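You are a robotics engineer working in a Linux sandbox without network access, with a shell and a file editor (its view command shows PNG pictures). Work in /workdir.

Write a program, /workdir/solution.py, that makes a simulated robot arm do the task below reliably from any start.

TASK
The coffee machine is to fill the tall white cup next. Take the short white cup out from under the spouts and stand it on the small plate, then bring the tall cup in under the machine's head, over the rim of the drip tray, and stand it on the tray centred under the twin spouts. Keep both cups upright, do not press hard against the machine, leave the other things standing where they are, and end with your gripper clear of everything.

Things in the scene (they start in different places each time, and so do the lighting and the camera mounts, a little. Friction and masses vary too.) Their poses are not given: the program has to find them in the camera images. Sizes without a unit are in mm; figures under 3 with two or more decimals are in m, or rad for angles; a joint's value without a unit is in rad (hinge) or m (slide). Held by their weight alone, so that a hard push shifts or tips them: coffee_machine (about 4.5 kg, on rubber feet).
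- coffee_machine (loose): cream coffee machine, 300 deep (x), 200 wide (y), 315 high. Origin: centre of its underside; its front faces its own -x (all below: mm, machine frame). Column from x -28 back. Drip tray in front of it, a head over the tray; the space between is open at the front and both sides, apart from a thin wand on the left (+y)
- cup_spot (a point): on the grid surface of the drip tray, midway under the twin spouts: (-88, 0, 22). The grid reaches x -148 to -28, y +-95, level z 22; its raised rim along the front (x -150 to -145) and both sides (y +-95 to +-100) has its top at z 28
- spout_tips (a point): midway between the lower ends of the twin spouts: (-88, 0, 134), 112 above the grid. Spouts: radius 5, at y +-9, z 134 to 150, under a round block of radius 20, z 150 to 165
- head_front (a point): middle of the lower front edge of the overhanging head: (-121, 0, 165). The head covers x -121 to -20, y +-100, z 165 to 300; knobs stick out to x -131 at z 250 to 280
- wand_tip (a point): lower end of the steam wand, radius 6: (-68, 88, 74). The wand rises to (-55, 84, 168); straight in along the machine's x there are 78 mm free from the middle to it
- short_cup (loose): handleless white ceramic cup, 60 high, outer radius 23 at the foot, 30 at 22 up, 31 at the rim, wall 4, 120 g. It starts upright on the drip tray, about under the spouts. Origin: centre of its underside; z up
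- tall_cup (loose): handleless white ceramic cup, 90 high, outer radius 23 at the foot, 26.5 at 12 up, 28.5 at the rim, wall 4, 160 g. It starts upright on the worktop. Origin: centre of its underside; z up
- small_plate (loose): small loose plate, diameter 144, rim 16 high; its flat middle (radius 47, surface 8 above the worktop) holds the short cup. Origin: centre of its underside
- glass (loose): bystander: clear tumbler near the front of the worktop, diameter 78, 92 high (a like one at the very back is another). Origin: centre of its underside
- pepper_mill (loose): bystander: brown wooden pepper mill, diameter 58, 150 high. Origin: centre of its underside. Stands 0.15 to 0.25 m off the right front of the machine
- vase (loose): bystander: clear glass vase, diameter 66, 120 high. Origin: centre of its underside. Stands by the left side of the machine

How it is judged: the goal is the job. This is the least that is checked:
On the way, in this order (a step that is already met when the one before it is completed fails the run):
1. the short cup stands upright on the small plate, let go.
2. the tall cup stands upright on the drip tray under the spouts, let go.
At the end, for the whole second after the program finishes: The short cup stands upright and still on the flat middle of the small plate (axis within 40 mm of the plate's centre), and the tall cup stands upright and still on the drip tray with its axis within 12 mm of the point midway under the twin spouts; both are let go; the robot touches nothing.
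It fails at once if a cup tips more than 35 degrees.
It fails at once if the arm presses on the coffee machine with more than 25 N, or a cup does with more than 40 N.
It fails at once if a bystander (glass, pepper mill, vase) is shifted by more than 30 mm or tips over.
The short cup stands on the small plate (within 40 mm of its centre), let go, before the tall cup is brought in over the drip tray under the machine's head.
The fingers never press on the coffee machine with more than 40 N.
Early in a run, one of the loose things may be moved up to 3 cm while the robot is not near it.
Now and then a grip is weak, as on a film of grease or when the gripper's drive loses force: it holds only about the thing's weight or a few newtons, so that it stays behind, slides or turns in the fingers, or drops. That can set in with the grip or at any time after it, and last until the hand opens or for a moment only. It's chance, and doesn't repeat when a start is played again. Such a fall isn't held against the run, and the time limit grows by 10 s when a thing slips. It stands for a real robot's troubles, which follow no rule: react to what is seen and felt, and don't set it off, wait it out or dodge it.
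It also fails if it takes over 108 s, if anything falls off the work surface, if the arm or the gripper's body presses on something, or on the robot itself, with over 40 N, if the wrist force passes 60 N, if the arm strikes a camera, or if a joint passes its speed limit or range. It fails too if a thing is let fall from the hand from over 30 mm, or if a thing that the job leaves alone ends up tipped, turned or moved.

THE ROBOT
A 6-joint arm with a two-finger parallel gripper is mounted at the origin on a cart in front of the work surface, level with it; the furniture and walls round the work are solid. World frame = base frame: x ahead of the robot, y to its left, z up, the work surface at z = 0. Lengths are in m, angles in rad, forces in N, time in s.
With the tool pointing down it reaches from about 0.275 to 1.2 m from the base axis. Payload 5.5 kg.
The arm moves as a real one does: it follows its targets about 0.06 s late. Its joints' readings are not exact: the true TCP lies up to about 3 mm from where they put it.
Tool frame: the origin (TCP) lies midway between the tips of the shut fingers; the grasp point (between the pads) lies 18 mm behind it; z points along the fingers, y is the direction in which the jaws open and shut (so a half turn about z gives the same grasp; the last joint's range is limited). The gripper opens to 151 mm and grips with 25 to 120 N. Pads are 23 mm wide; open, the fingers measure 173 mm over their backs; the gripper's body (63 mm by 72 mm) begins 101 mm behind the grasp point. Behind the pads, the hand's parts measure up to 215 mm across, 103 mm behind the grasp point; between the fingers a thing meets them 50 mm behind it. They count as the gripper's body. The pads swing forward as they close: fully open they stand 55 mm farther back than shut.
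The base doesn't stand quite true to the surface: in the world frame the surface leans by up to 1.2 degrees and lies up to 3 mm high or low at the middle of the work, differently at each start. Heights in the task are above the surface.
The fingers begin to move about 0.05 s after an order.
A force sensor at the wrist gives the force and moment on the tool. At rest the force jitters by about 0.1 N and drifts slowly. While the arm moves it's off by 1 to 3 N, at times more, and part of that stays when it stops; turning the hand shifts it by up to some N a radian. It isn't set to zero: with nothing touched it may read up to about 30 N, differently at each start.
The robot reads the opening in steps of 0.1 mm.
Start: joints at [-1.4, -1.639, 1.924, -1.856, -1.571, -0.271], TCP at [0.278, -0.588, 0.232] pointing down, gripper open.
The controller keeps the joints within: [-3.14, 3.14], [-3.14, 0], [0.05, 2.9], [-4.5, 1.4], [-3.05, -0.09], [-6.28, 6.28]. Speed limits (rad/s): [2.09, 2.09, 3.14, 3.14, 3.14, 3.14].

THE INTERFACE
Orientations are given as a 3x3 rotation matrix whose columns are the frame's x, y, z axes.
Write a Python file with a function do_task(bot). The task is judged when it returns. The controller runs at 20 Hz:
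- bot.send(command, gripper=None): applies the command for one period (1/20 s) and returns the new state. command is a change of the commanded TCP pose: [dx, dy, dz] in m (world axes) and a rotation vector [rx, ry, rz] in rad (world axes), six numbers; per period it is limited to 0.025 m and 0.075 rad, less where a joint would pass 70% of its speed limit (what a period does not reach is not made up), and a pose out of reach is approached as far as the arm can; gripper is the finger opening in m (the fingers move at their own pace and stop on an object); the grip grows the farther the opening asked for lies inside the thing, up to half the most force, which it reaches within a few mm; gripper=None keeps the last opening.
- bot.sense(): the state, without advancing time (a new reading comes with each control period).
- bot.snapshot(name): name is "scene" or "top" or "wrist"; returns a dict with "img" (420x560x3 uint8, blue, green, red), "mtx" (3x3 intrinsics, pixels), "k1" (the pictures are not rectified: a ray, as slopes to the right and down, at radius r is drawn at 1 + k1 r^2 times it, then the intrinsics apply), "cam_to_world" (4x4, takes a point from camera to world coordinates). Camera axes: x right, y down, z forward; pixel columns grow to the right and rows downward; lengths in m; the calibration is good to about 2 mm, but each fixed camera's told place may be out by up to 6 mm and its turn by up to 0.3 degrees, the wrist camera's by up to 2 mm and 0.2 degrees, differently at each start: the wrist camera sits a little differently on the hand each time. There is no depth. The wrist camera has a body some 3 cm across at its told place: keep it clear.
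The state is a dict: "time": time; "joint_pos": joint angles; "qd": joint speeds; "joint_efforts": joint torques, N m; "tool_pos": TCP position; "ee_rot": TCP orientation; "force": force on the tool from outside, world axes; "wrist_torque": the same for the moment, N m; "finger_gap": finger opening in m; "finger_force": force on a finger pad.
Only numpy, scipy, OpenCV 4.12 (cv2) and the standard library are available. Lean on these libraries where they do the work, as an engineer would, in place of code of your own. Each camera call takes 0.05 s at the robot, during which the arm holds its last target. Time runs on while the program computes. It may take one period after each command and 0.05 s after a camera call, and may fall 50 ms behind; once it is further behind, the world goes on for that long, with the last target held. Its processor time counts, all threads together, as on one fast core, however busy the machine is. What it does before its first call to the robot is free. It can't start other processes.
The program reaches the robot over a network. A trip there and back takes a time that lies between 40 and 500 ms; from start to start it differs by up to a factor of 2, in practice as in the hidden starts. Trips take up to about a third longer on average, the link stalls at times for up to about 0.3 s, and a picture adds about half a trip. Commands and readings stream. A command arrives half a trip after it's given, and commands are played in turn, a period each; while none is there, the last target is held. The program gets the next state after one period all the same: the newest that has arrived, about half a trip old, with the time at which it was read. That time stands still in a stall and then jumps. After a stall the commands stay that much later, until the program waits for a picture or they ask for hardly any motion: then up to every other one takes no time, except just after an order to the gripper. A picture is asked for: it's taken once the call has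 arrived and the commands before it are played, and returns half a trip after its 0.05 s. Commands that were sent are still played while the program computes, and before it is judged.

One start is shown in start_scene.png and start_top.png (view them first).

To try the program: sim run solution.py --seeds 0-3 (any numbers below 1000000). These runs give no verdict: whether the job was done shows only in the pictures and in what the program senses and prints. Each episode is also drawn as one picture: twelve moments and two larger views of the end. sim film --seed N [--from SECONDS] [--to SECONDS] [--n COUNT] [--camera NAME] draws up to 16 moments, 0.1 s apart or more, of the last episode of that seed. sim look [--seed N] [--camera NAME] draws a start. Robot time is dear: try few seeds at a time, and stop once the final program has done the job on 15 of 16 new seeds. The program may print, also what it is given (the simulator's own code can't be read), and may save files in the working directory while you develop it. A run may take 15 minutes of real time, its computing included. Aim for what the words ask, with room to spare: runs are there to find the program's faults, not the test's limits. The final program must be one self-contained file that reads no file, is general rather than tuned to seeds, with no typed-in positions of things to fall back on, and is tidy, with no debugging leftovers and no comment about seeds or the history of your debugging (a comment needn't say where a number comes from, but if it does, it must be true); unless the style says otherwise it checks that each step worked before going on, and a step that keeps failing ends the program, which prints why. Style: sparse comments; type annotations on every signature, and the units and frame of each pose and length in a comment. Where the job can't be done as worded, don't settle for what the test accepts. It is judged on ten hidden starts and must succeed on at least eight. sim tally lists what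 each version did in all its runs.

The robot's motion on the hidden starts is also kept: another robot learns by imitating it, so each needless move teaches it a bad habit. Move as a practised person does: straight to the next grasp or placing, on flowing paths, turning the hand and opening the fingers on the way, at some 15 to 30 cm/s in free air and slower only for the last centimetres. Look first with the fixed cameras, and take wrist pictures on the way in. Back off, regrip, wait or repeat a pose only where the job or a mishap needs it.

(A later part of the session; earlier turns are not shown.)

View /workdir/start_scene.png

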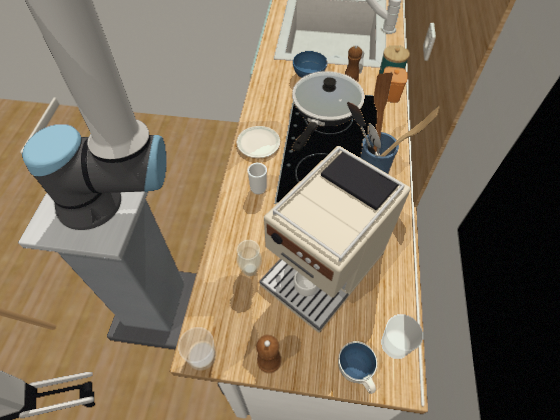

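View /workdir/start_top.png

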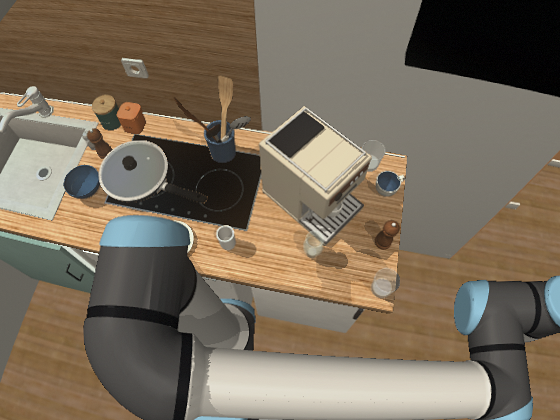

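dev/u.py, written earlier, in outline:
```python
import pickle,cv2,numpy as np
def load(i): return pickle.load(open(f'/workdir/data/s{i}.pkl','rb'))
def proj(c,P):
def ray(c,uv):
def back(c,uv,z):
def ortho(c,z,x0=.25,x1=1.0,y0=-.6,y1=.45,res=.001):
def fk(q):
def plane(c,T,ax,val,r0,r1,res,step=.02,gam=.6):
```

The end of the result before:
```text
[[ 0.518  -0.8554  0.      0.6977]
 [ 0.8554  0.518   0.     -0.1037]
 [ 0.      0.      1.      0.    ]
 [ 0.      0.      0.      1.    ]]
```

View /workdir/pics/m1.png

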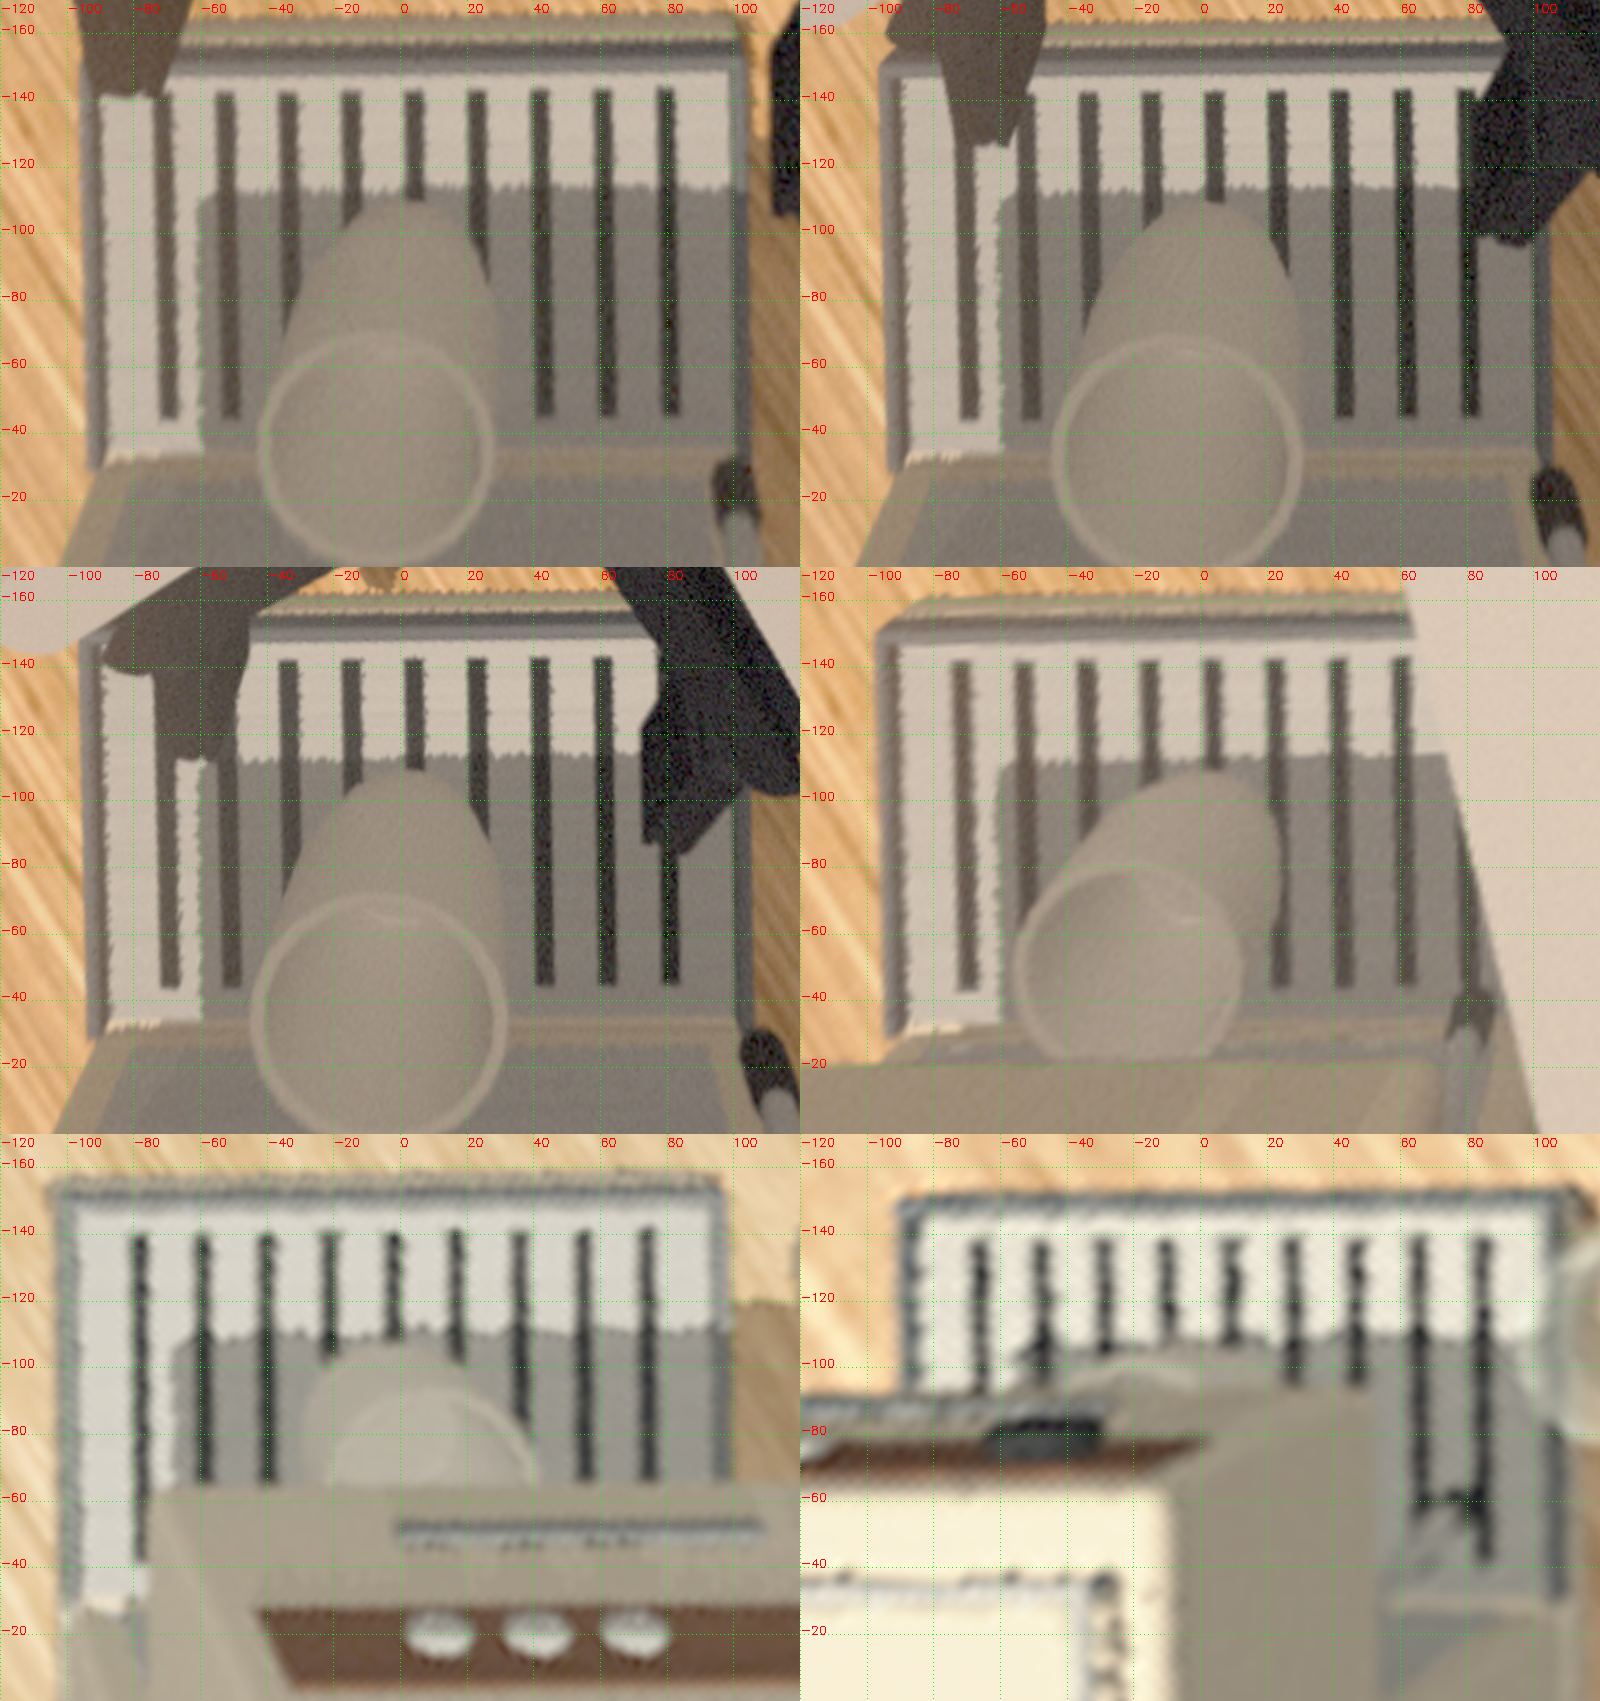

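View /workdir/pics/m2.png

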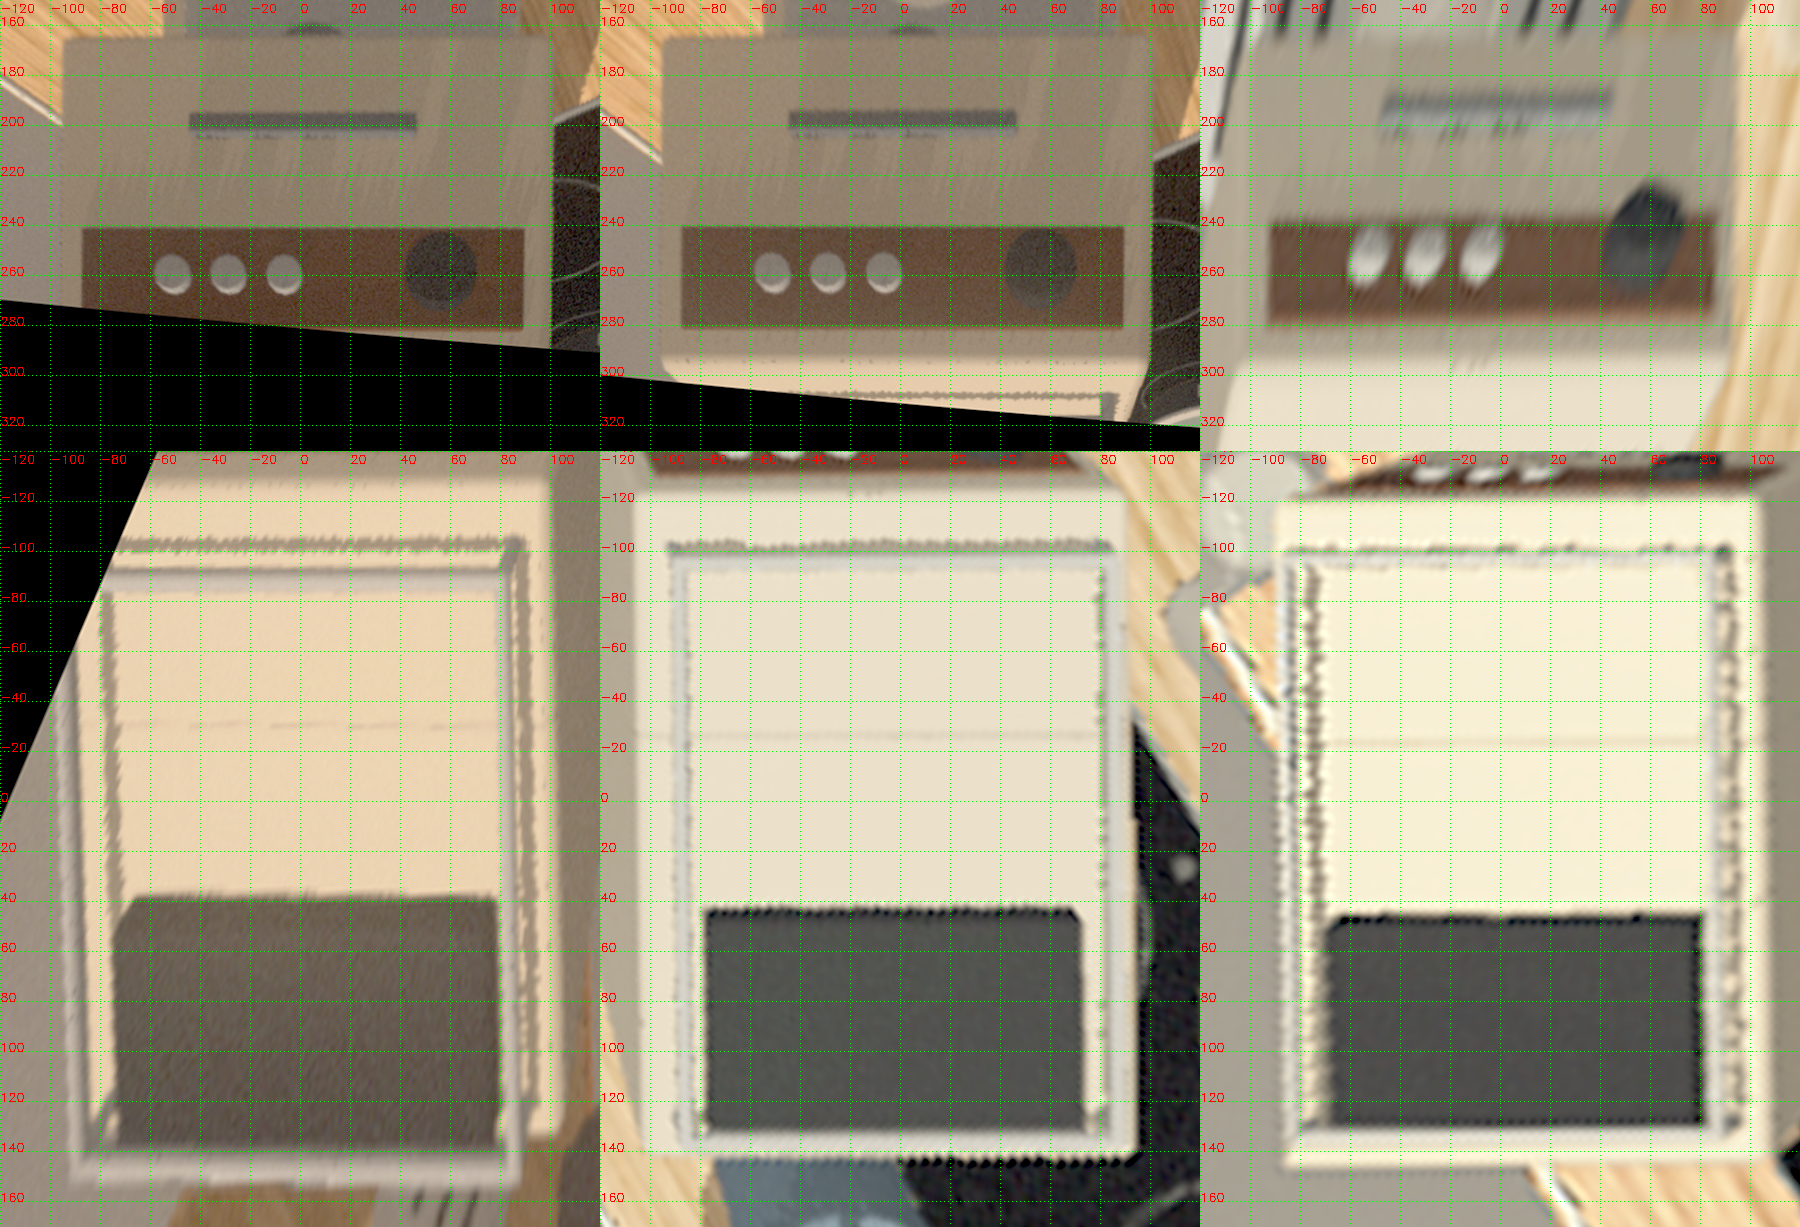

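```bash
cd /workdir; python3 - <<'E'
import sys;sys.path.insert(0,'dev')
from u import *
S,L=pickle.load(open('data/probe2.pkl','rb'))
def tri(obs):
    A=np.zeros((3,3));b=np.zeros(3)
    for c,uv in obs:
        o,d=ray(c,[uv]);d=d[0]/np.linalg.norm(d);M=np.eye(3)-np.outer(d,d);A+=M;b+=M@o
    return np.linalg.solve(A,b)
vase=tri([(S[0]['wrist'],(133,193)),(S[1]['wrist'],(60,192)),(S[6]['scene'],(235,249))]);print(vase)
gl=tri([(S[4]['wrist'],(207,102)),(S[5]['wrist'],(197,72)),(S[6]['wrist'],(196,128))]);print(gl)
mill=tri([(S[1]['wrist'],(518,385)),(S[3]['wrist'],(408,315)),(S[6]['scene'],(258,357))]);print(mill)
tall=tri([(S[4]['wrist'],(279,213)),(S[5]['wrist'],(283,199)),(S[0]['wrist'],(38,96))]);print(tall)
ims=[]
for p,c in[(vase,S[0]['wrist']),(vase,S[6]['scene']),(vase,S[6]['top']),(gl,S[5]['wrist']),(gl,S[6]['scene']),(mill,S[6]['top']),(mill,S[6]['scene']),(tall,S[5]['wrist'])]:
    e=c['cam_to_world'][:3,3]-p;T=MT(p[0],p[1],0,np.arctan2(e[1],e[0]))
    ims.append(plane(c,T,(1,2,0),0,(-.06,.06),(-.08,.22),.0005,gam=.8))
cv2.imwrite('pics/m1.png',np.hstack(ims))
E
```

View /workdir/pics/m1.png

```text
[ 0.505  -0.1299  0.1086]
[0.495  0.3406 0.0664]
[ 0.6097 -0.3926  0.1355]
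[0.4907 0.1126 0.0894]
```

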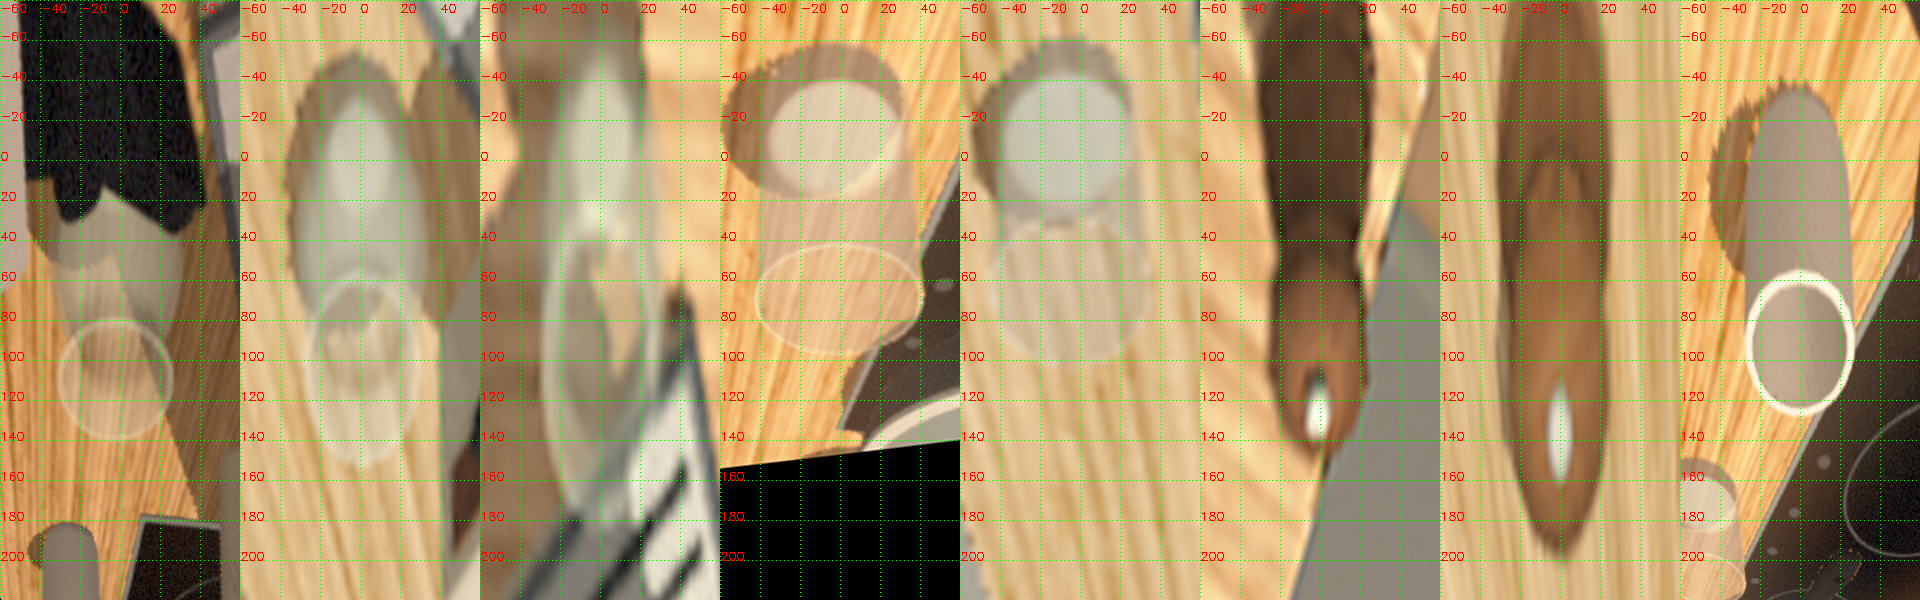

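```bash
cd /workdir; cat > dev/part1.py <<'E'
"""Swap the cups at the coffee machine: short cup to the plate, tall cup under the spouts.

Lengths are in m, angles in rad, forces in N, time in s. Frames:
  world    the robot's base frame
  surface  the world frame, tilted and raised onto the worktop
  thing    origin at the centre of a thing's underside, z up
  tool     origin at the TCP, z along the fingers, y across the jaws, x towards the wrist camera
A "pose" is a 4x4 matrix. A "hand" is [x, y, z, heading, pitch] in the world frame: the point
between the pads, the bearing of the fingers and how far they point below the horizontal.
"""
from __future__ import annotations

from dataclasses import dataclass
from itertools import product
from typing import Any, Callable, Iterable

import cv2
import numpy as np
from scipy.ndimage import maximum_filter, uniform_filter1d
from scipy.spatial.transform import Rotation

Array = np.ndarray
cv2.setNumThreads(1)

# Outlines of the round things: (height, radius) from foot to top, m, thing frame.
PROFILES = {
    "short cup": np.array([(0, .023), (.022, .030), (.060, .031)]),
    "tall cup": np.array([(0, .023), (.012, .0265), (.090, .0285)]),
    "plate": np.array([(0, .047), (.016, .072)]),
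    "glass": np.array([(0, .033), (.088, .039)]),
    "vase": np.array([(0, .020), (.020, .031), (.045, .033), (.085, .026), (.112, .028)]),
    "mill": np.array([(0, .029), (.030, .027), (.060, .021), (.105, .025), (.120, .019)]),
}
CUPS = ("short cup", "tall cup")
BYSTANDERS = ("glass", "vase", "mill")
THINGS = ("machine", *PROFILES)
CUP_WALL = .004  # m
PLATE_FLOOR = .008  # m above the worktop
CUP_SPOT = np.array([-.088, 0, .022])  # m, machine frame
# Upright cylinders to keep clear of: (radius, height), m.
BULK = {"short cup": (.031, .060), "tall cup": (.0285, .090), "plate": (.072, .016),
        "glass": (.039, .092), "vase": (.033, .120), "mill": (.029, .150)}
# Boxes (lower corner, upper corner), m, machine frame: head, column, knobs, wand, tray.
MACHINE_BOXES = np.array([[(-.121, -.1, .165), (.15, .1, .315)], [(-.028, -.1, 0), (.15, .1, .3)],
                          [(-.131, -.07, .25), (-.12, .07, .28)], [(-.074, .078, .068), (-.049, .094, .168)],
                          [(-.15, -.1, 0), (-.028, .1, .028)]])
SEARCH_AREA = ((.33, .80), (-.55, .55))  # m, world x and y: the worktop within easy reach

PINCH = .0235  # m from the TCP back to the middle of the pads when they hold a cup
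OPEN = .092  # m, finger opening round a cup


class Mishap(Exception):
    """A step did not work out."""


# ---------------------------------------------------------------- geometry

def pose_of(params: Array) -> Array:
    """Pose from a shift (m) and a rotation vector (rad)."""
    pose = np.eye(4)
    pose[:3, :3] = cv2.Rodrigues(np.array(params[3:6], float))[0]
    pose[:3, 3] = params[:3]
    return pose


def carry_over(pose: Array, points: Array) -> Array:
    return points @ pose[:3, :3].T + pose[:3, 3]


def grid(*axes: Iterable[float]) -> Array:
    return np.stack(np.meshgrid(*axes, indexing="ij"), -1).reshape(-1, len(axes))


def tool_pose(state: dict) -> Array:
    """World pose of the tool as the robot reports it."""
    pose = np.eye(4)
    pose[:3, :3], pose[:3, 3] = state["ee_rot"], state["tool_pos"]
    return pose


def hand_poses(hands: Array) -> Array:
    """World poses of the tool for hands (..., 5)."""
    ch, sh, cp, sp = np.cos(hands[..., 3]), np.sin(hands[..., 3]), np.cos(hands[..., 4]), np.sin(hands[..., 4])
    x, z = np.stack([sp * ch, sp * sh, cp], -1), np.stack([cp * ch, cp * sh, -sp], -1)
    poses = np.zeros((*hands.shape[:-1], 4, 4))
    poses[..., :3, :] = np.stack([x, np.cross(z, x), z, hands[..., :3] + PINCH * z], -1)
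    poses[..., 3, 3] = 1
    return poses


def hand_of(tool: Array) -> Array:
    heading = np.arctan2(tool[0, 1], -tool[1, 1])
    return np.array([*(tool[:3, 3] - PINCH * tool[:3, 2]), heading, np.arctan2(-tool[2, 2], tool[2, 0])])


def hand_spheres(gap: float) -> Array:
    """Spheres (x, y, z, radius), m, tool frame, that cover the hand and its camera at an opening."""
    half = gap / 2
    back = .08 - np.sqrt(.08 ** 2 - min(half, .076) ** 2)
    finger = [np.linspace((x, half + .007, -back - .007, .008), (x, half + .009, -back - .055, .010), 6)
              for x in (-.005, .005)]
    finger += [np.linspace((x, half + .021, -back - .066, .010), (x, .024, -.155, .011), 8) for x in (-.014, .014)]
    finger += [np.linspace((0, half + .002, -back - .066, .008), (0, .012, -.14, .010), 6)]
    side = np.vstack(finger)
    body = np.linspace((0, 0, -.165, .042), (0, 0, -.34, .052), 6)
    return np.vstack([side, side * (1, -1, 1, 1), body, (.081, .0095, -.223, .022)])


def arm_points(tools: Array) -> Array:
    """World points (..., 7, 3), m, along the arm from the wrist to the shoulder, for tool poses."""
    z = tools[..., :3, 2]
    wrist = tools[..., :3, 3] - .399 * z
    radius = np.maximum(np.hypot(wrist[..., 0], wrist[..., 1]), .175)
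    pan = np.arctan2(wrist[..., 1], wrist[..., 0]) - np.arcsin(.174 / radius)
    side = np.stack([-np.sin(pan), np.cos(pan), 0 * pan], -1)
    axis = np.cross(z, side)
    wrist_2 = wrist - .12 * axis / np.linalg.norm(axis, axis=-1, keepdims=True)
    wrist_1 = wrist_2 - .174 * side
    shoulder = np.zeros_like(wrist) + (0, 0, .181)
    reach = np.linalg.norm(wrist_1 - shoulder, axis=-1, keepdims=True)
    out = (wrist_1 - shoulder) / reach
    along = np.clip((.613 ** 2 - .572 ** 2 + reach ** 2) / (2 * reach), 0, .613)
    elbow = shoulder + along * out + np.sqrt(.613 ** 2 - along ** 2) * np.cross(out, side)
    return np.stack([wrist, wrist_2, wrist_1, elbow, elbow + .176 * side, shoulder + .176 * side, shoulder], -2)


# ---------------------------------------------------------------- models of what the cameras see

def machine_edges() -> tuple[Array, Array]:
    """Points on the machine's crisp edges (m, machine frame) and the edges' directions."""
    lines = []
    for y in .019 * np.arange(-4, 5):  # slots of the grid
        lines += [((-.132, y + s, .0222), (-.046, y + s, .0222), 5) for s in (-.003, .003)]
        lines += [((x, y - .001, .0222), (x, y + .001, .0222), 2) for x in (-.138, -.040)]
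    for s in (-1, 1):
        lines += [((-.145, s * .1, .028), (-.035, s * .1, .028), 6),  # tray rim
                  ((-.122, s * .088, .247), (-.122, s * .088, .277), 4),  # panel
                  ((.055, s * .075, .305), (.125, s * .075, .305), 6)]  # lid
    lines += [((-.122, -.08, z), (-.122, .035, z), 10) for z in (.242, .282)]  # panel
    lines += [((.045, -.065, .301), (.045, .065, .301), 10),  # lid
              ((-.120, -.09, .166), (-.120, .09, .166), 12)]  # head
    points = np.vstack([np.linspace(a, b, n) for a, b, n in lines])
    runs = np.vstack([np.tile(np.subtract(b, a), (n, 1)) for a, b, n in lines])
    return points, runs / np.linalg.norm(runs, axis=1, keepdims=True)


MACHINE_EDGES = machine_edges()


def outline(name: str, eyes: Array, count: int) -> tuple[Array, Array, Array]:
    """Edge points (n, k, 3), their directions and which of them show, seen from eyes (n, 3); m, thing frame."""
    if name == "machine":
        points, runs = (np.broadcast_to(a, (len(eyes), *a.shape)) for a in MACHINE_EDGES)
        return points, runs, np.ones(points.shape[:2], bool)
    heights, radii = PROFILES[name].T
    slopes = np.diff(radii) / np.diff(heights)
    span, bearing, up = np.hypot(eyes[:, :1], eyes[:, 1:2]), np.arctan2(eyes[:, 1:2], eyes[:, :1]), eyes[:, 2:]
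    turn = np.linspace(0, 2 * np.pi, count, endpoint=False)
    parts = []

    def ring(radius: float, height: float, angles: Array, shown: Array | bool) -> None:
        c, s = np.cos(bearing + angles), np.sin(bearing + angles)
        parts.append((np.stack([radius * c, radius * s, 0 * c + height], -1), np.stack([-s, c, 0 * c], -1),
                      np.broadcast_to(shown, c.shape)))

    ring(radii[-1], heights[-1], turn, True)
    if name in CUPS and count > 24:
        ring(radii[-1] - CUP_WALL, heights[-1], turn, True)
    if name != "plate":
        near = np.linspace(-1.2, 1.2, count // 3)
        ring(radii[0], 0, near, name in BYSTANDERS or span * np.cos(near) > radii[0] + slopes[0] * up)
        z = np.linspace(.06, .94, count // 3) * heights[-1]
        r, slope = np.interp(z, heights, radii), slopes[np.searchsorted(heights, z) - 1]
        graze = (r + slope * (up - z)) / span
        for side in (-1, 1):
            angle = bearing + side * np.arccos(np.clip(graze, -1, 1))
            c, s = np.cos(angle), np.sin(angle)
            parts.append((np.stack([r * c, r * s, 0 * c + z], -1), np.stack([slope * c, slope * s, 0 * c + 1], -1),
                          np.abs(graze) < .95))
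    points, runs, shown = (np.concatenate(p, 1) for p in zip(*parts))
    return points, runs, shown


def sample(image: Array, pixels: Array) -> Array:
    """Bilinear samples at pixels (n, k, 2); zero outside the picture."""
    return cv2.remap(image, pixels.astype(np.float32), None, cv2.INTER_LINEAR)


class View:
    """One picture with its calibration, its colour and edge maps, and a mask of the robot."""

    def __init__(self, camera: str, shot: dict, state: dict) -> None:
        self.camera, self.k1 = camera, shot["k1"]
        self.told = np.array(shot["cam_to_world"])
        self.focal, self.centre = np.diag(shot["mtx"])[:2], np.array(shot["mtx"])[:2, 2]
        colour = cv2.GaussianBlur(shot["img"].astype(np.float32), (0, 0), .7) + 6
        blue, green, red = cv2.split(cv2.log(colour))
        self.light = (blue + green + red) / 3
        self.pale = blue - red  # low on wood, high on white things, and the same in shadow
        self.brown = red - green
        self.channels = cv2.merge([cv2.sqrt(cv2.exp(self.light)) / 5, 1.5 * self.pale])
        gx, gy = (cv2.split(cv2.Sobel(self.channels, -1, dx, 1 - dx, scale=1 / 8)) for dx in (1, 0))
        xx, yy, xy = (a[0] * b[0] + a[1] * b[1] for a, b in ((gx, gx), (gy, gy), (gx, gy)))
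        scale = 1 / (xx + yy + .025 ** 2)
        self.edges = cv2.GaussianBlur(cv2.merge([(xx - yy) * scale, 2 * xy * scale]), (0, 0), .9)  # doubled angle
        self.free = self.mask_robot(tool_pose(state), state["finger_gap"])

    def project(self, pose: Array, points: Array) -> Array:
        """Pixels of world points (m) for the camera's world pose."""
        local = (points - pose[:3, 3]) @ pose[:3, :3]
        slopes = np.clip(local[..., :2] / np.maximum(local[..., 2:], 1e-3), -1.2, 1.2)
        return slopes * (1 + self.k1 * (slopes[..., :1] ** 2 + slopes[..., 1:] ** 2)) * self.focal + self.centre

    def mask_robot(self, tool: Array, gap: float) -> Array:
        spheres = hand_spheres(gap)[:-1]
        centres, radii = carry_over(tool, spheres[:, :3]), spheres[:, 3]
        if self.camera == "wrist":
            centres, radii = centres[:-6], radii[:-6]
        else:
            joints = arm_points(tool)
            links = np.linspace(joints[:-1], joints[1:], 14).reshape(-1, 3)
            centres, radii = np.vstack([centres, links]), np.r_[radii, np.full(len(links), .075)]
        depths = (centres - self.told[:3, 3]) @ self.told[:3, 2]
        free = np.ones(self.light.shape, np.float32)
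        for pixel, radius, depth in zip(self.project(self.told, centres), radii, depths):
            if depth > .04:
                cv2.circle(free, tuple(pixel.astype(int).tolist()), int(self.focal[0] * radius / depth) + 2, 0, -1)
        if self.camera == "wrist":
            free[330:, 80:400] = 0  # the gripper's body
        return free


# ---------------------------------------------------------------- the estimate of the scene

class Scene:
    """Gaussian estimate of the worktop, the cameras' errors and the things' poses, fitted to edges."""

    PARTS = ("surface", "scene", "top", "wrist", *THINGS)  # six numbers each: shift (m), rotation vector (rad)
    SLOT = {name: slice(6 * i, 6 * i + 6) for i, name in enumerate(PARTS)}
    MIDDLE = pose_of(np.array([*np.mean(SEARCH_AREA, 1), 0, 0, 0, 0]))
    STANDING = np.array([.01, .01, .0004, .002, .002, 1e-4])  # spread (m, rad) of a thing on its support
    HELD = np.array([.008, .008, .008, .12, .12, 1e-4])

    def __init__(self) -> None:
        self.mean = np.zeros(6 * len(self.PARTS))
        self.cov = np.eye(len(self.mean)) * 1e-8
        self.known: list[str] = []
        self.loosen("surface", np.array([1e-4, 1e-4, .0025, .011, .011, 1e-4]))
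        for camera, shift, turn in (("scene", .004, .003), ("top", .004, .003), ("wrist", .0012, .002)):
            self.loosen(camera, np.repeat([shift, turn], 3))

    def loosen(self, name: str, spread: Array) -> None:
        slot = self.SLOT[name]
        self.cov[slot, :] = self.cov[:, slot] = 0
        self.cov[slot, slot] = np.diag(spread ** 2)

    def surface(self, mean: Array) -> Array:
        return self.MIDDLE @ pose_of(mean[:6]) @ pose_of(np.r_[-self.MIDDLE[:3, 3], 0, 0, 0])

    def params(self, name: str) -> Array:
        """A thing's shift (m) and rotation vector (rad) in the surface frame, as a writable slice."""
        return self.mean[self.SLOT[name]]

    def pose(self, name: str) -> Array:
        """World pose of a thing."""
        return self.surface(self.mean) @ pose_of(self.params(name))

    def put(self, name: str, pose: Array) -> None:
        """Take a round thing to be at a world pose; its turn about its own axis is dropped."""
        local = np.linalg.inv(self.surface(self.mean)) @ pose
        self.params(name)[:] = *local[:3, 3], -local[1, 2], local[0, 2], 0

    def camera(self, view: View) -> Array:
        """World pose of a view's camera, corrected."""
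        return view.told @ pose_of(self.params(view.camera))

    def hidden(self, name: str, eye: Array, points: Array) -> Array:
        """Which world points lie behind the machine or behind a cup, seen from the eye (m, world)."""
        result = np.zeros(points.shape[:-1], bool)
        for other in ("machine", *CUPS):
            if other not in self.known or other == name != "machine":
                continue
            inverse = np.linalg.inv(self.pose(other))
            start = carry_over(inverse, eye)
            rays = carry_over(inverse, points) - start
            if other == "machine":
                for box in MACHINE_BOXES[:2]:
                    low, high = ((corner - start) / rays for corner in box + [(.003, .003, .003), (0, -.003, -.018)])
                    enter, leave = np.minimum(low, high).max(-1), np.maximum(low, high).min(-1)
                    result |= (enter < leave) & (enter < 1) & (leave > 0)
            else:
                radius, height = BULK[other]
                level = rays[..., :2]
                nearest = np.clip(-(level @ start[:2]) / (level ** 2).sum(-1), (height - start[2]) / rays[..., 2],
                                  np.minimum(1, -start[2] / rays[..., 2]))
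                miss = np.linalg.norm(start[:2] + nearest[..., None] * level, axis=-1)
                result |= (miss < radius + .003) & (start[2] + rays[..., 2] < height)
        return result

    def edges_seen(self, name: str, view: View, shifts: Array, count: int) -> tuple[Array, Array, Array, Array]:
        """For world shifts (n, 3), m, of a thing: its edge points (thing frame), pixels, normals, visibility."""
        pose, camera = self.pose(name), self.camera(view)
        eye = camera[:3, 3]
        local, runs, shown = outline(name, (eye - pose[:3, 3] - shifts) @ pose[:3, :3], count)
        points = carry_over(pose, local)
        moved = points + shifts[:, None]
        pixels = view.project(camera, moved)
        along = view.project(camera, moved + .001 * runs @ pose[:3, :3].T) - pixels
        normals = along[..., ::-1] * (1, -1) / (np.hypot(along[..., :1], along[..., 1:]) + 1e-9)
        middle = [len(shifts) // 2]
        hidden = self.hidden(name, eye, points[middle] if name == "machine" else moved)
        return local, pixels, normals, shown & ~hidden & (sample(view.free, pixels) > .99)

    def match(self, name: str, views: list[View], shifts: Array) -> tuple[Array, Array]:
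        """How well a thing's edges lie on the pictures' edges at each world shift, and the share in sight."""
        total = seen = 0
        for view in views:
            _, pixels, normals, shown = self.edges_seen(name, view, shifts, 24)
            edges, nx, ny = sample(view.edges, pixels), normals[..., 0], normals[..., 1]
            total += ((edges[..., 0] * (nx * nx - ny * ny) + edges[..., 1] * 2 * nx * ny) * shown).mean(1)
            seen += shown.mean(1)
        return total / (seen + .25), seen

    def refine(self, names: Iterable[str], views: list[View]) -> None:
        """Iterated Kalman update of the whole estimate from the edges of some things."""
        prior, information = self.mean.copy(), np.linalg.inv(self.cov)
        for reach in (4, 3, 2, 2):  # pixels searched to either side of an edge
            hessian, gradient = information.copy(), information @ (prior - self.mean)
            for name, view in product(names, views):
                local, pixels, normals, shown = (a[0] for a in self.edges_seen(name, view, np.zeros((1, 3)), 36))
                if shown.sum() < 12:
                    continue
                local, pixels, normals = local[shown], pixels[shown], normals[shown]
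                offsets, weights = edge_offsets(view, pixels, normals, reach)
                columns = np.r_[self.SLOT["surface"], self.SLOT[view.camera], self.SLOT[name]]
                jacobian = np.empty((len(local), len(columns)))
                for k, column in enumerate(columns):
                    mean = self.mean.copy()
                    mean[column] += 1e-5
                    points = carry_over(self.surface(mean) @ pose_of(mean[self.SLOT[name]]), local)
                    moved = view.project(view.told @ pose_of(mean[self.SLOT[view.camera]]), points)
                    jacobian[:, k] = ((moved - pixels) * normals).sum(1) / 1e-5
                weighted = jacobian.T * weights / (1.5 if view.camera == "wrist" else 2.) ** 2
                hessian[np.ix_(columns, columns)] += weighted @ jacobian
                gradient[columns] += weighted @ offsets
            self.mean += np.linalg.solve(hessian, gradient)
        self.cov = np.linalg.inv(hessian)

    def find_machine(self, views: list[View]) -> None:
        """Match the cream top with its black lid in the pictures redrawn at the top's height."""
        step = .005  # m per cell
        xs, ys = (np.arange(low - .2, high + .2, step) for low, high in SEARCH_AREA)
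        plane = grid(xs, ys, [.3]).reshape(len(xs), len(ys), 3)
        plan = sum(np.exp(sample(view.light, view.project(view.told, plane))) for view in views)
        cells = grid(*[step * np.arange(-34, 35)] * 2).reshape(69, 69, 2)
        best = (-1., 0., 0., 0.)
        for yaw in np.radians(np.arange(-90, 91, 4)):
            x, y = cells @ (np.cos(yaw), np.sin(yaw)), cells @ (-np.sin(yaw), np.cos(yaw))
            top = (x > -.115) & (x < .145) & (np.abs(y) < .095)
            lid = (x > .045) & (x < .135) & (np.abs(y) < .075)
            template = np.where(top, ~lid - (~lid[top]).mean(), 0).astype(np.float32)
            _, score, _, (column, row) = cv2.minMaxLoc(cv2.matchTemplate(plan, template, cv2.TM_CCORR))
            best = max(best, (score, xs[row + 34], ys[column + 34], yaw))
        self.params("machine")[[0, 1, 5]] = best[1:]
        self.known.append("machine")

    def colour_fit(self, name: str, views: list[View], feet: Array) -> Array:
        """How far the colours inside a thing standing at each of feet (m, world) suit it, 0 to 1."""
        height, radius = PROFILES[name][-1]
        levels = {"plate": [.6], "glass": [.05], "vase": [.1, .3]}.get(name, [.15, .4, .65, .9])
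        inside = grid([-.4 * radius, .4 * radius], [-.4 * radius, .4 * radius], height * np.array(levels))
        cream = carry_over(self.pose("machine"), grid([-.08, -.05, 0], [-.05, 0, .05], [.3]))[None]
        total = seen = 0
        for view in views:
            camera, points = self.camera(view), feet[:, None] + inside
            pixels, reference = view.project(camera, points), view.project(camera, cream)
            light, pale, brown = (sample(m, pixels) - np.median(sample(m, reference))
                                  for m in (view.light, view.pale, view.brown))
            if name == "mill":
                fit = np.clip((brown - .2) / .15, 0, 1)
            else:
                floor = -.2 if name in BYSTANDERS else -.1
                fit = np.clip((pale - floor) / .08 + 1, 0, 1) * (pale < .4) * (light > (-.6 if name == "plate" else -1.3))
            shown = (sample(view.free, pixels) > .99) & ~self.hidden(name, camera[:3, 3], points)
            total, seen = total + (fit * shown).sum(1), seen + shown.sum(1)
        return total / (seen + 1)

    def find(self, name: str, views: list[View]) -> float:
        """Search the worktop for a standing round thing; returns the quality of the best match."""
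        feet = grid(*(np.arange(low, high, .005) for low, high in SEARCH_AREA), [0])
        free = np.ones(len(feet), bool)
        for other in self.known:
            if other == "machine":
                x, y, _ = np.abs(carry_over(np.linalg.inv(self.pose(other)), feet)).T
                free &= (x > .165) | (y > .115)
            elif other != name:
                free &= np.linalg.norm(feet[:, :2] - self.params(other)[:2], axis=1) > BULK[other][0] + .025
        self.params(name)[:] = 0
        shifts = feet @ self.surface(self.mean)[:3, :3].T
        colour = self.colour_fit(name, views, shifts + self.pose(name)[:3, 3]) * free
        likely = np.argsort(-colour)[:2500]
        quality = self.match(name, views, shifts[likely])[0] * colour[likely]
        self.params(name)[:3] = feet[likely[quality.argmax()]]
        if name not in self.known:
            self.known.append(name)
        return float(quality.max())

    def follow(self, name: str, views: list[View], reach: float = .036) -> tuple[float, float]:
        """Search round a thing's last place (reach in m); returns the match's quality and the share in sight."""
        start = self.params(name).copy()
        here, seen = (float(a[0]) for a in self.match(name, views, np.zeros((1, 3))))
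        if seen < .3:
            return here, seen
        steps = np.arange(-reach, reach + 1e-6, .003)
        shifts = grid(steps, steps, [0])
        best = (-1., 0., 0., 0.)
        for turn in ((0, -.04, .04, -.08, .08) if name == "machine" and here < .3 else (0,)):
            self.params(name)[5] = start[5] + turn
            quality = self.match(name, views, shifts)[0] - 1.5 * np.linalg.norm(shifts, axis=1)
            best = max(best, (quality.max(), *shifts[quality.argmax(), :2], turn))
        self.params(name)[:] = start
        if best[0] > max(here, .15):
            self.params(name)[[0, 1, 5]] += best[1:]
        self.loosen(name, self.STANDING + (0, 0, 0, 0, 0, .04 * (name == "machine")))
        return max(float(best[0]), here), seen


def edge_offsets(view: View, pixels: Array, normals: Array, reach: int) -> tuple[Array, Array]:
    """Distance (pixels) along each normal to the likeliest edge, and a robust weight for it."""
    steps = np.arange(-reach - 1, reach + 1.1, .25)
    profile = sample(view.channels, pixels[:, None] + steps[:, None] * normals[:, None])
    strength, steps = np.linalg.norm(profile[:, 4:] - profile[:, :-4], axis=-1), steps[2:-2]
    peaks = (strength == maximum_filter(strength, (1, 5))) & (np.abs(steps) <= reach)
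    appeal = peaks * strength / (strength + .05) * np.exp(-(steps / reach) ** 2)
    rows, best = np.arange(len(pixels)), np.clip(appeal.argmax(1), 2, len(steps) - 3)
    before, at, after = (strength[rows, best + k] for k in (-2, 0, 2))
    offsets = steps[best] + np.clip(.25 * (after - before) / np.maximum(2 * at - before - after, 1e-6), -.25, .25)
    return offsets, (appeal.max(1) > 0) * at ** 2 / (at ** 2 + .025 ** 2) / (1 + (offsets / (.35 * reach)) ** 2)
E
cat > dev/t1.py <<'E'
import sys,time;sys.path.insert(0,'/workdir/dev')
from u import load
from part1 import *
def draw(sc,v,img,names,f=2):
    im=cv2.resize(img,None,fx=f,fy=f,interpolation=cv2.INTER_CUBIC)
    for n in names:
        _,px,_,sh=sc.edges_seen(n,v,np.zeros((1,3)),36)
        col={'machine':(0,255,0),'short cup':(255,0,0),'tall cup':(0,0,255),'plate':(255,0,255),'glass':(255,255,0),'vase':(0,255,255),'mill':(255,255,255)}[n]
        for p in px[0][sh[0]]: cv2.circle(im,tuple(np.round((p+.5)*f-.5).astype(int).tolist()),1,col,-1)
    return im
def survey(V):
    sc=Scene();sc.find_machine(V);q=[sc.follow('machine',V,.015)[0]];sc.refine(['machine'],V)
    for n in['plate','tall cup','mill','vase','glass']:
        q.append(sc.find(n,V));sc.follow(n,V,.006)
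    sc.refine(['machine','plate','tall cup'],V)
    return sc,q
if __name__=='__main__':
  ims=[]
  for i in range(12):
    d=load(i);t=time.process_time();V=[View(n,d[n],d['s']) for n in('scene','top')]
    sc,q=survey(V)
    print(i,round(time.process_time()-t,2),np.round(q,2),sc.params('machine')[[0,1,5]].round(3),sc.params('surface')[2:5].round(4),*[sc.params(n)[:2].round(3) for n in sc.known[1:]])
    ims.append(draw(sc,V[0],d['scene']['img'],sc.known,1.5)[135:630,225:675])
  cv2.imwrite('pics/m1.png',np.vstack([np.hstack(ims[i*4:i*4+4]) for i in range(3)]))
E
OMP_NUM_THREADS=1 python3 dev/t1.py
```

View /workdir/pics/m1.png

```text
0 1.38 [0.47 0.63 0.57 0.29 0.29 0.4 ] [ 0.711 -0.104  0.898] [0.0012 0.0043 0.007 ] [ 0.443 -0.385] [0.495 0.121] [ 0.625 -0.365] [0.683 0.515] [0.457 0.33 ]
1 1.17 [0.41 0.52 0.61 0.49 0.45 0.42] [ 0.696 -0.106  1.031] [ 0.     -0.0046  0.0099] [ 0.426 -0.373] [0.494 0.123] [ 0.605 -0.387] [ 0.505 -0.13 ] [0.49 0.32]
2 1.18 [0.47 0.58 0.67 0.4  0.32 0.34] [ 0.72  -0.115  1.011] [-0.0001  0.0002  0.0098] [0.473 0.318] [ 0.424 -0.359] [ 0.625 -0.372] [ 0.525 -0.145] [0.475 0.14 ]
3 1.21 [0.47 0.67 0.58 0.45 0.4  0.47] [ 0.692 -0.107  1.079] [-0.0011  0.0017 -0.015 ] [ 0.456 -0.38 ] [0.46  0.334] [ 0.633 -0.395] [ 0.508 -0.14 ] [0.47  0.123]
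4 1.21 [0.42 0.67 0.62 0.53 0.36 0.39] [ 0.703 -0.113  1.185] [ 0.0005 -0.0057  0.0082] [ 0.446 -0.385] [0.473 0.335] [ 0.6  -0.37] [ 0.507 -0.172] [0.49 0.14]
5 1.22 [0.43 0.54 0.57 0.5  0.36 0.39] [ 0.687 -0.126  0.963] [ 0.0001 -0.0093  0.0133] [ 0.437 -0.384] [0.501 0.331] [ 0.633 -0.388] [ 0.5   -0.118] [0.487 0.112]
6 1.22 [0.48 0.61 0.61 0.45 0.37 0.4 ] [ 0.713 -0.114  1.182] [ 0.0005 -0.002   0.0092] [0.499 0.312] [ 0.425 -0.39 ] [ 0.64 -0.37] [ 0.518 -0.18 ] [0.492 0.113]
7 1.23 [0.46 0.63 0.6  0.48 0.42 0.48] [ 0.688 -0.108  0.956] [ 0.0002  0.0067 -0.0021] [0.479 0.137] [0.461 0.327] [ 0.613 -0.368] [ 0.497 -0.108] [ 0.45  -0.382]
8 1.24 [0.42 0.62 0.57 0.53 0.43 0.44] [ 0.712 -0.108  0.98 ] [-0.0007 -0.0052  0.0038] [ 0.444 -0.367] [0.486 0.333] [ 0.64  -0.395] [ 0.52  -0.115] [0.465 0.12 ]
9 1.27 [0.43 0.64 0.6  0.42 0.31 0.32] [ 0.725 -0.1    1.133] [-0.0002 -0.011  -0.0041] [ 0.456 -0.36 ] [0.472 0.345] [ 0.605 -0.377] [ 0.522 -0.16 ] [0.475 0.132]
10 1.26 [0.43 0.67 0.64 0.41 0.41 0.47] [ 0.727 -0.104  0.941] [0.0007 0.0078 0.0101] [0.469 0.133] [0.475 0.341] [ 0.62  -0.365] [ 0.54  -0.102] [ 0.443 -0.383]
11 1.21 [0.52 0.57 0.64 0.41 0.44 0.56] [ 0.709 -0.108  1.082] [-0.001  -0.006  -0.0042] [0.474 0.315] [0.463 0.138] [ 0.6   -0.395] [ 0.517 -0.132] [ 0.415 -0.385]
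```

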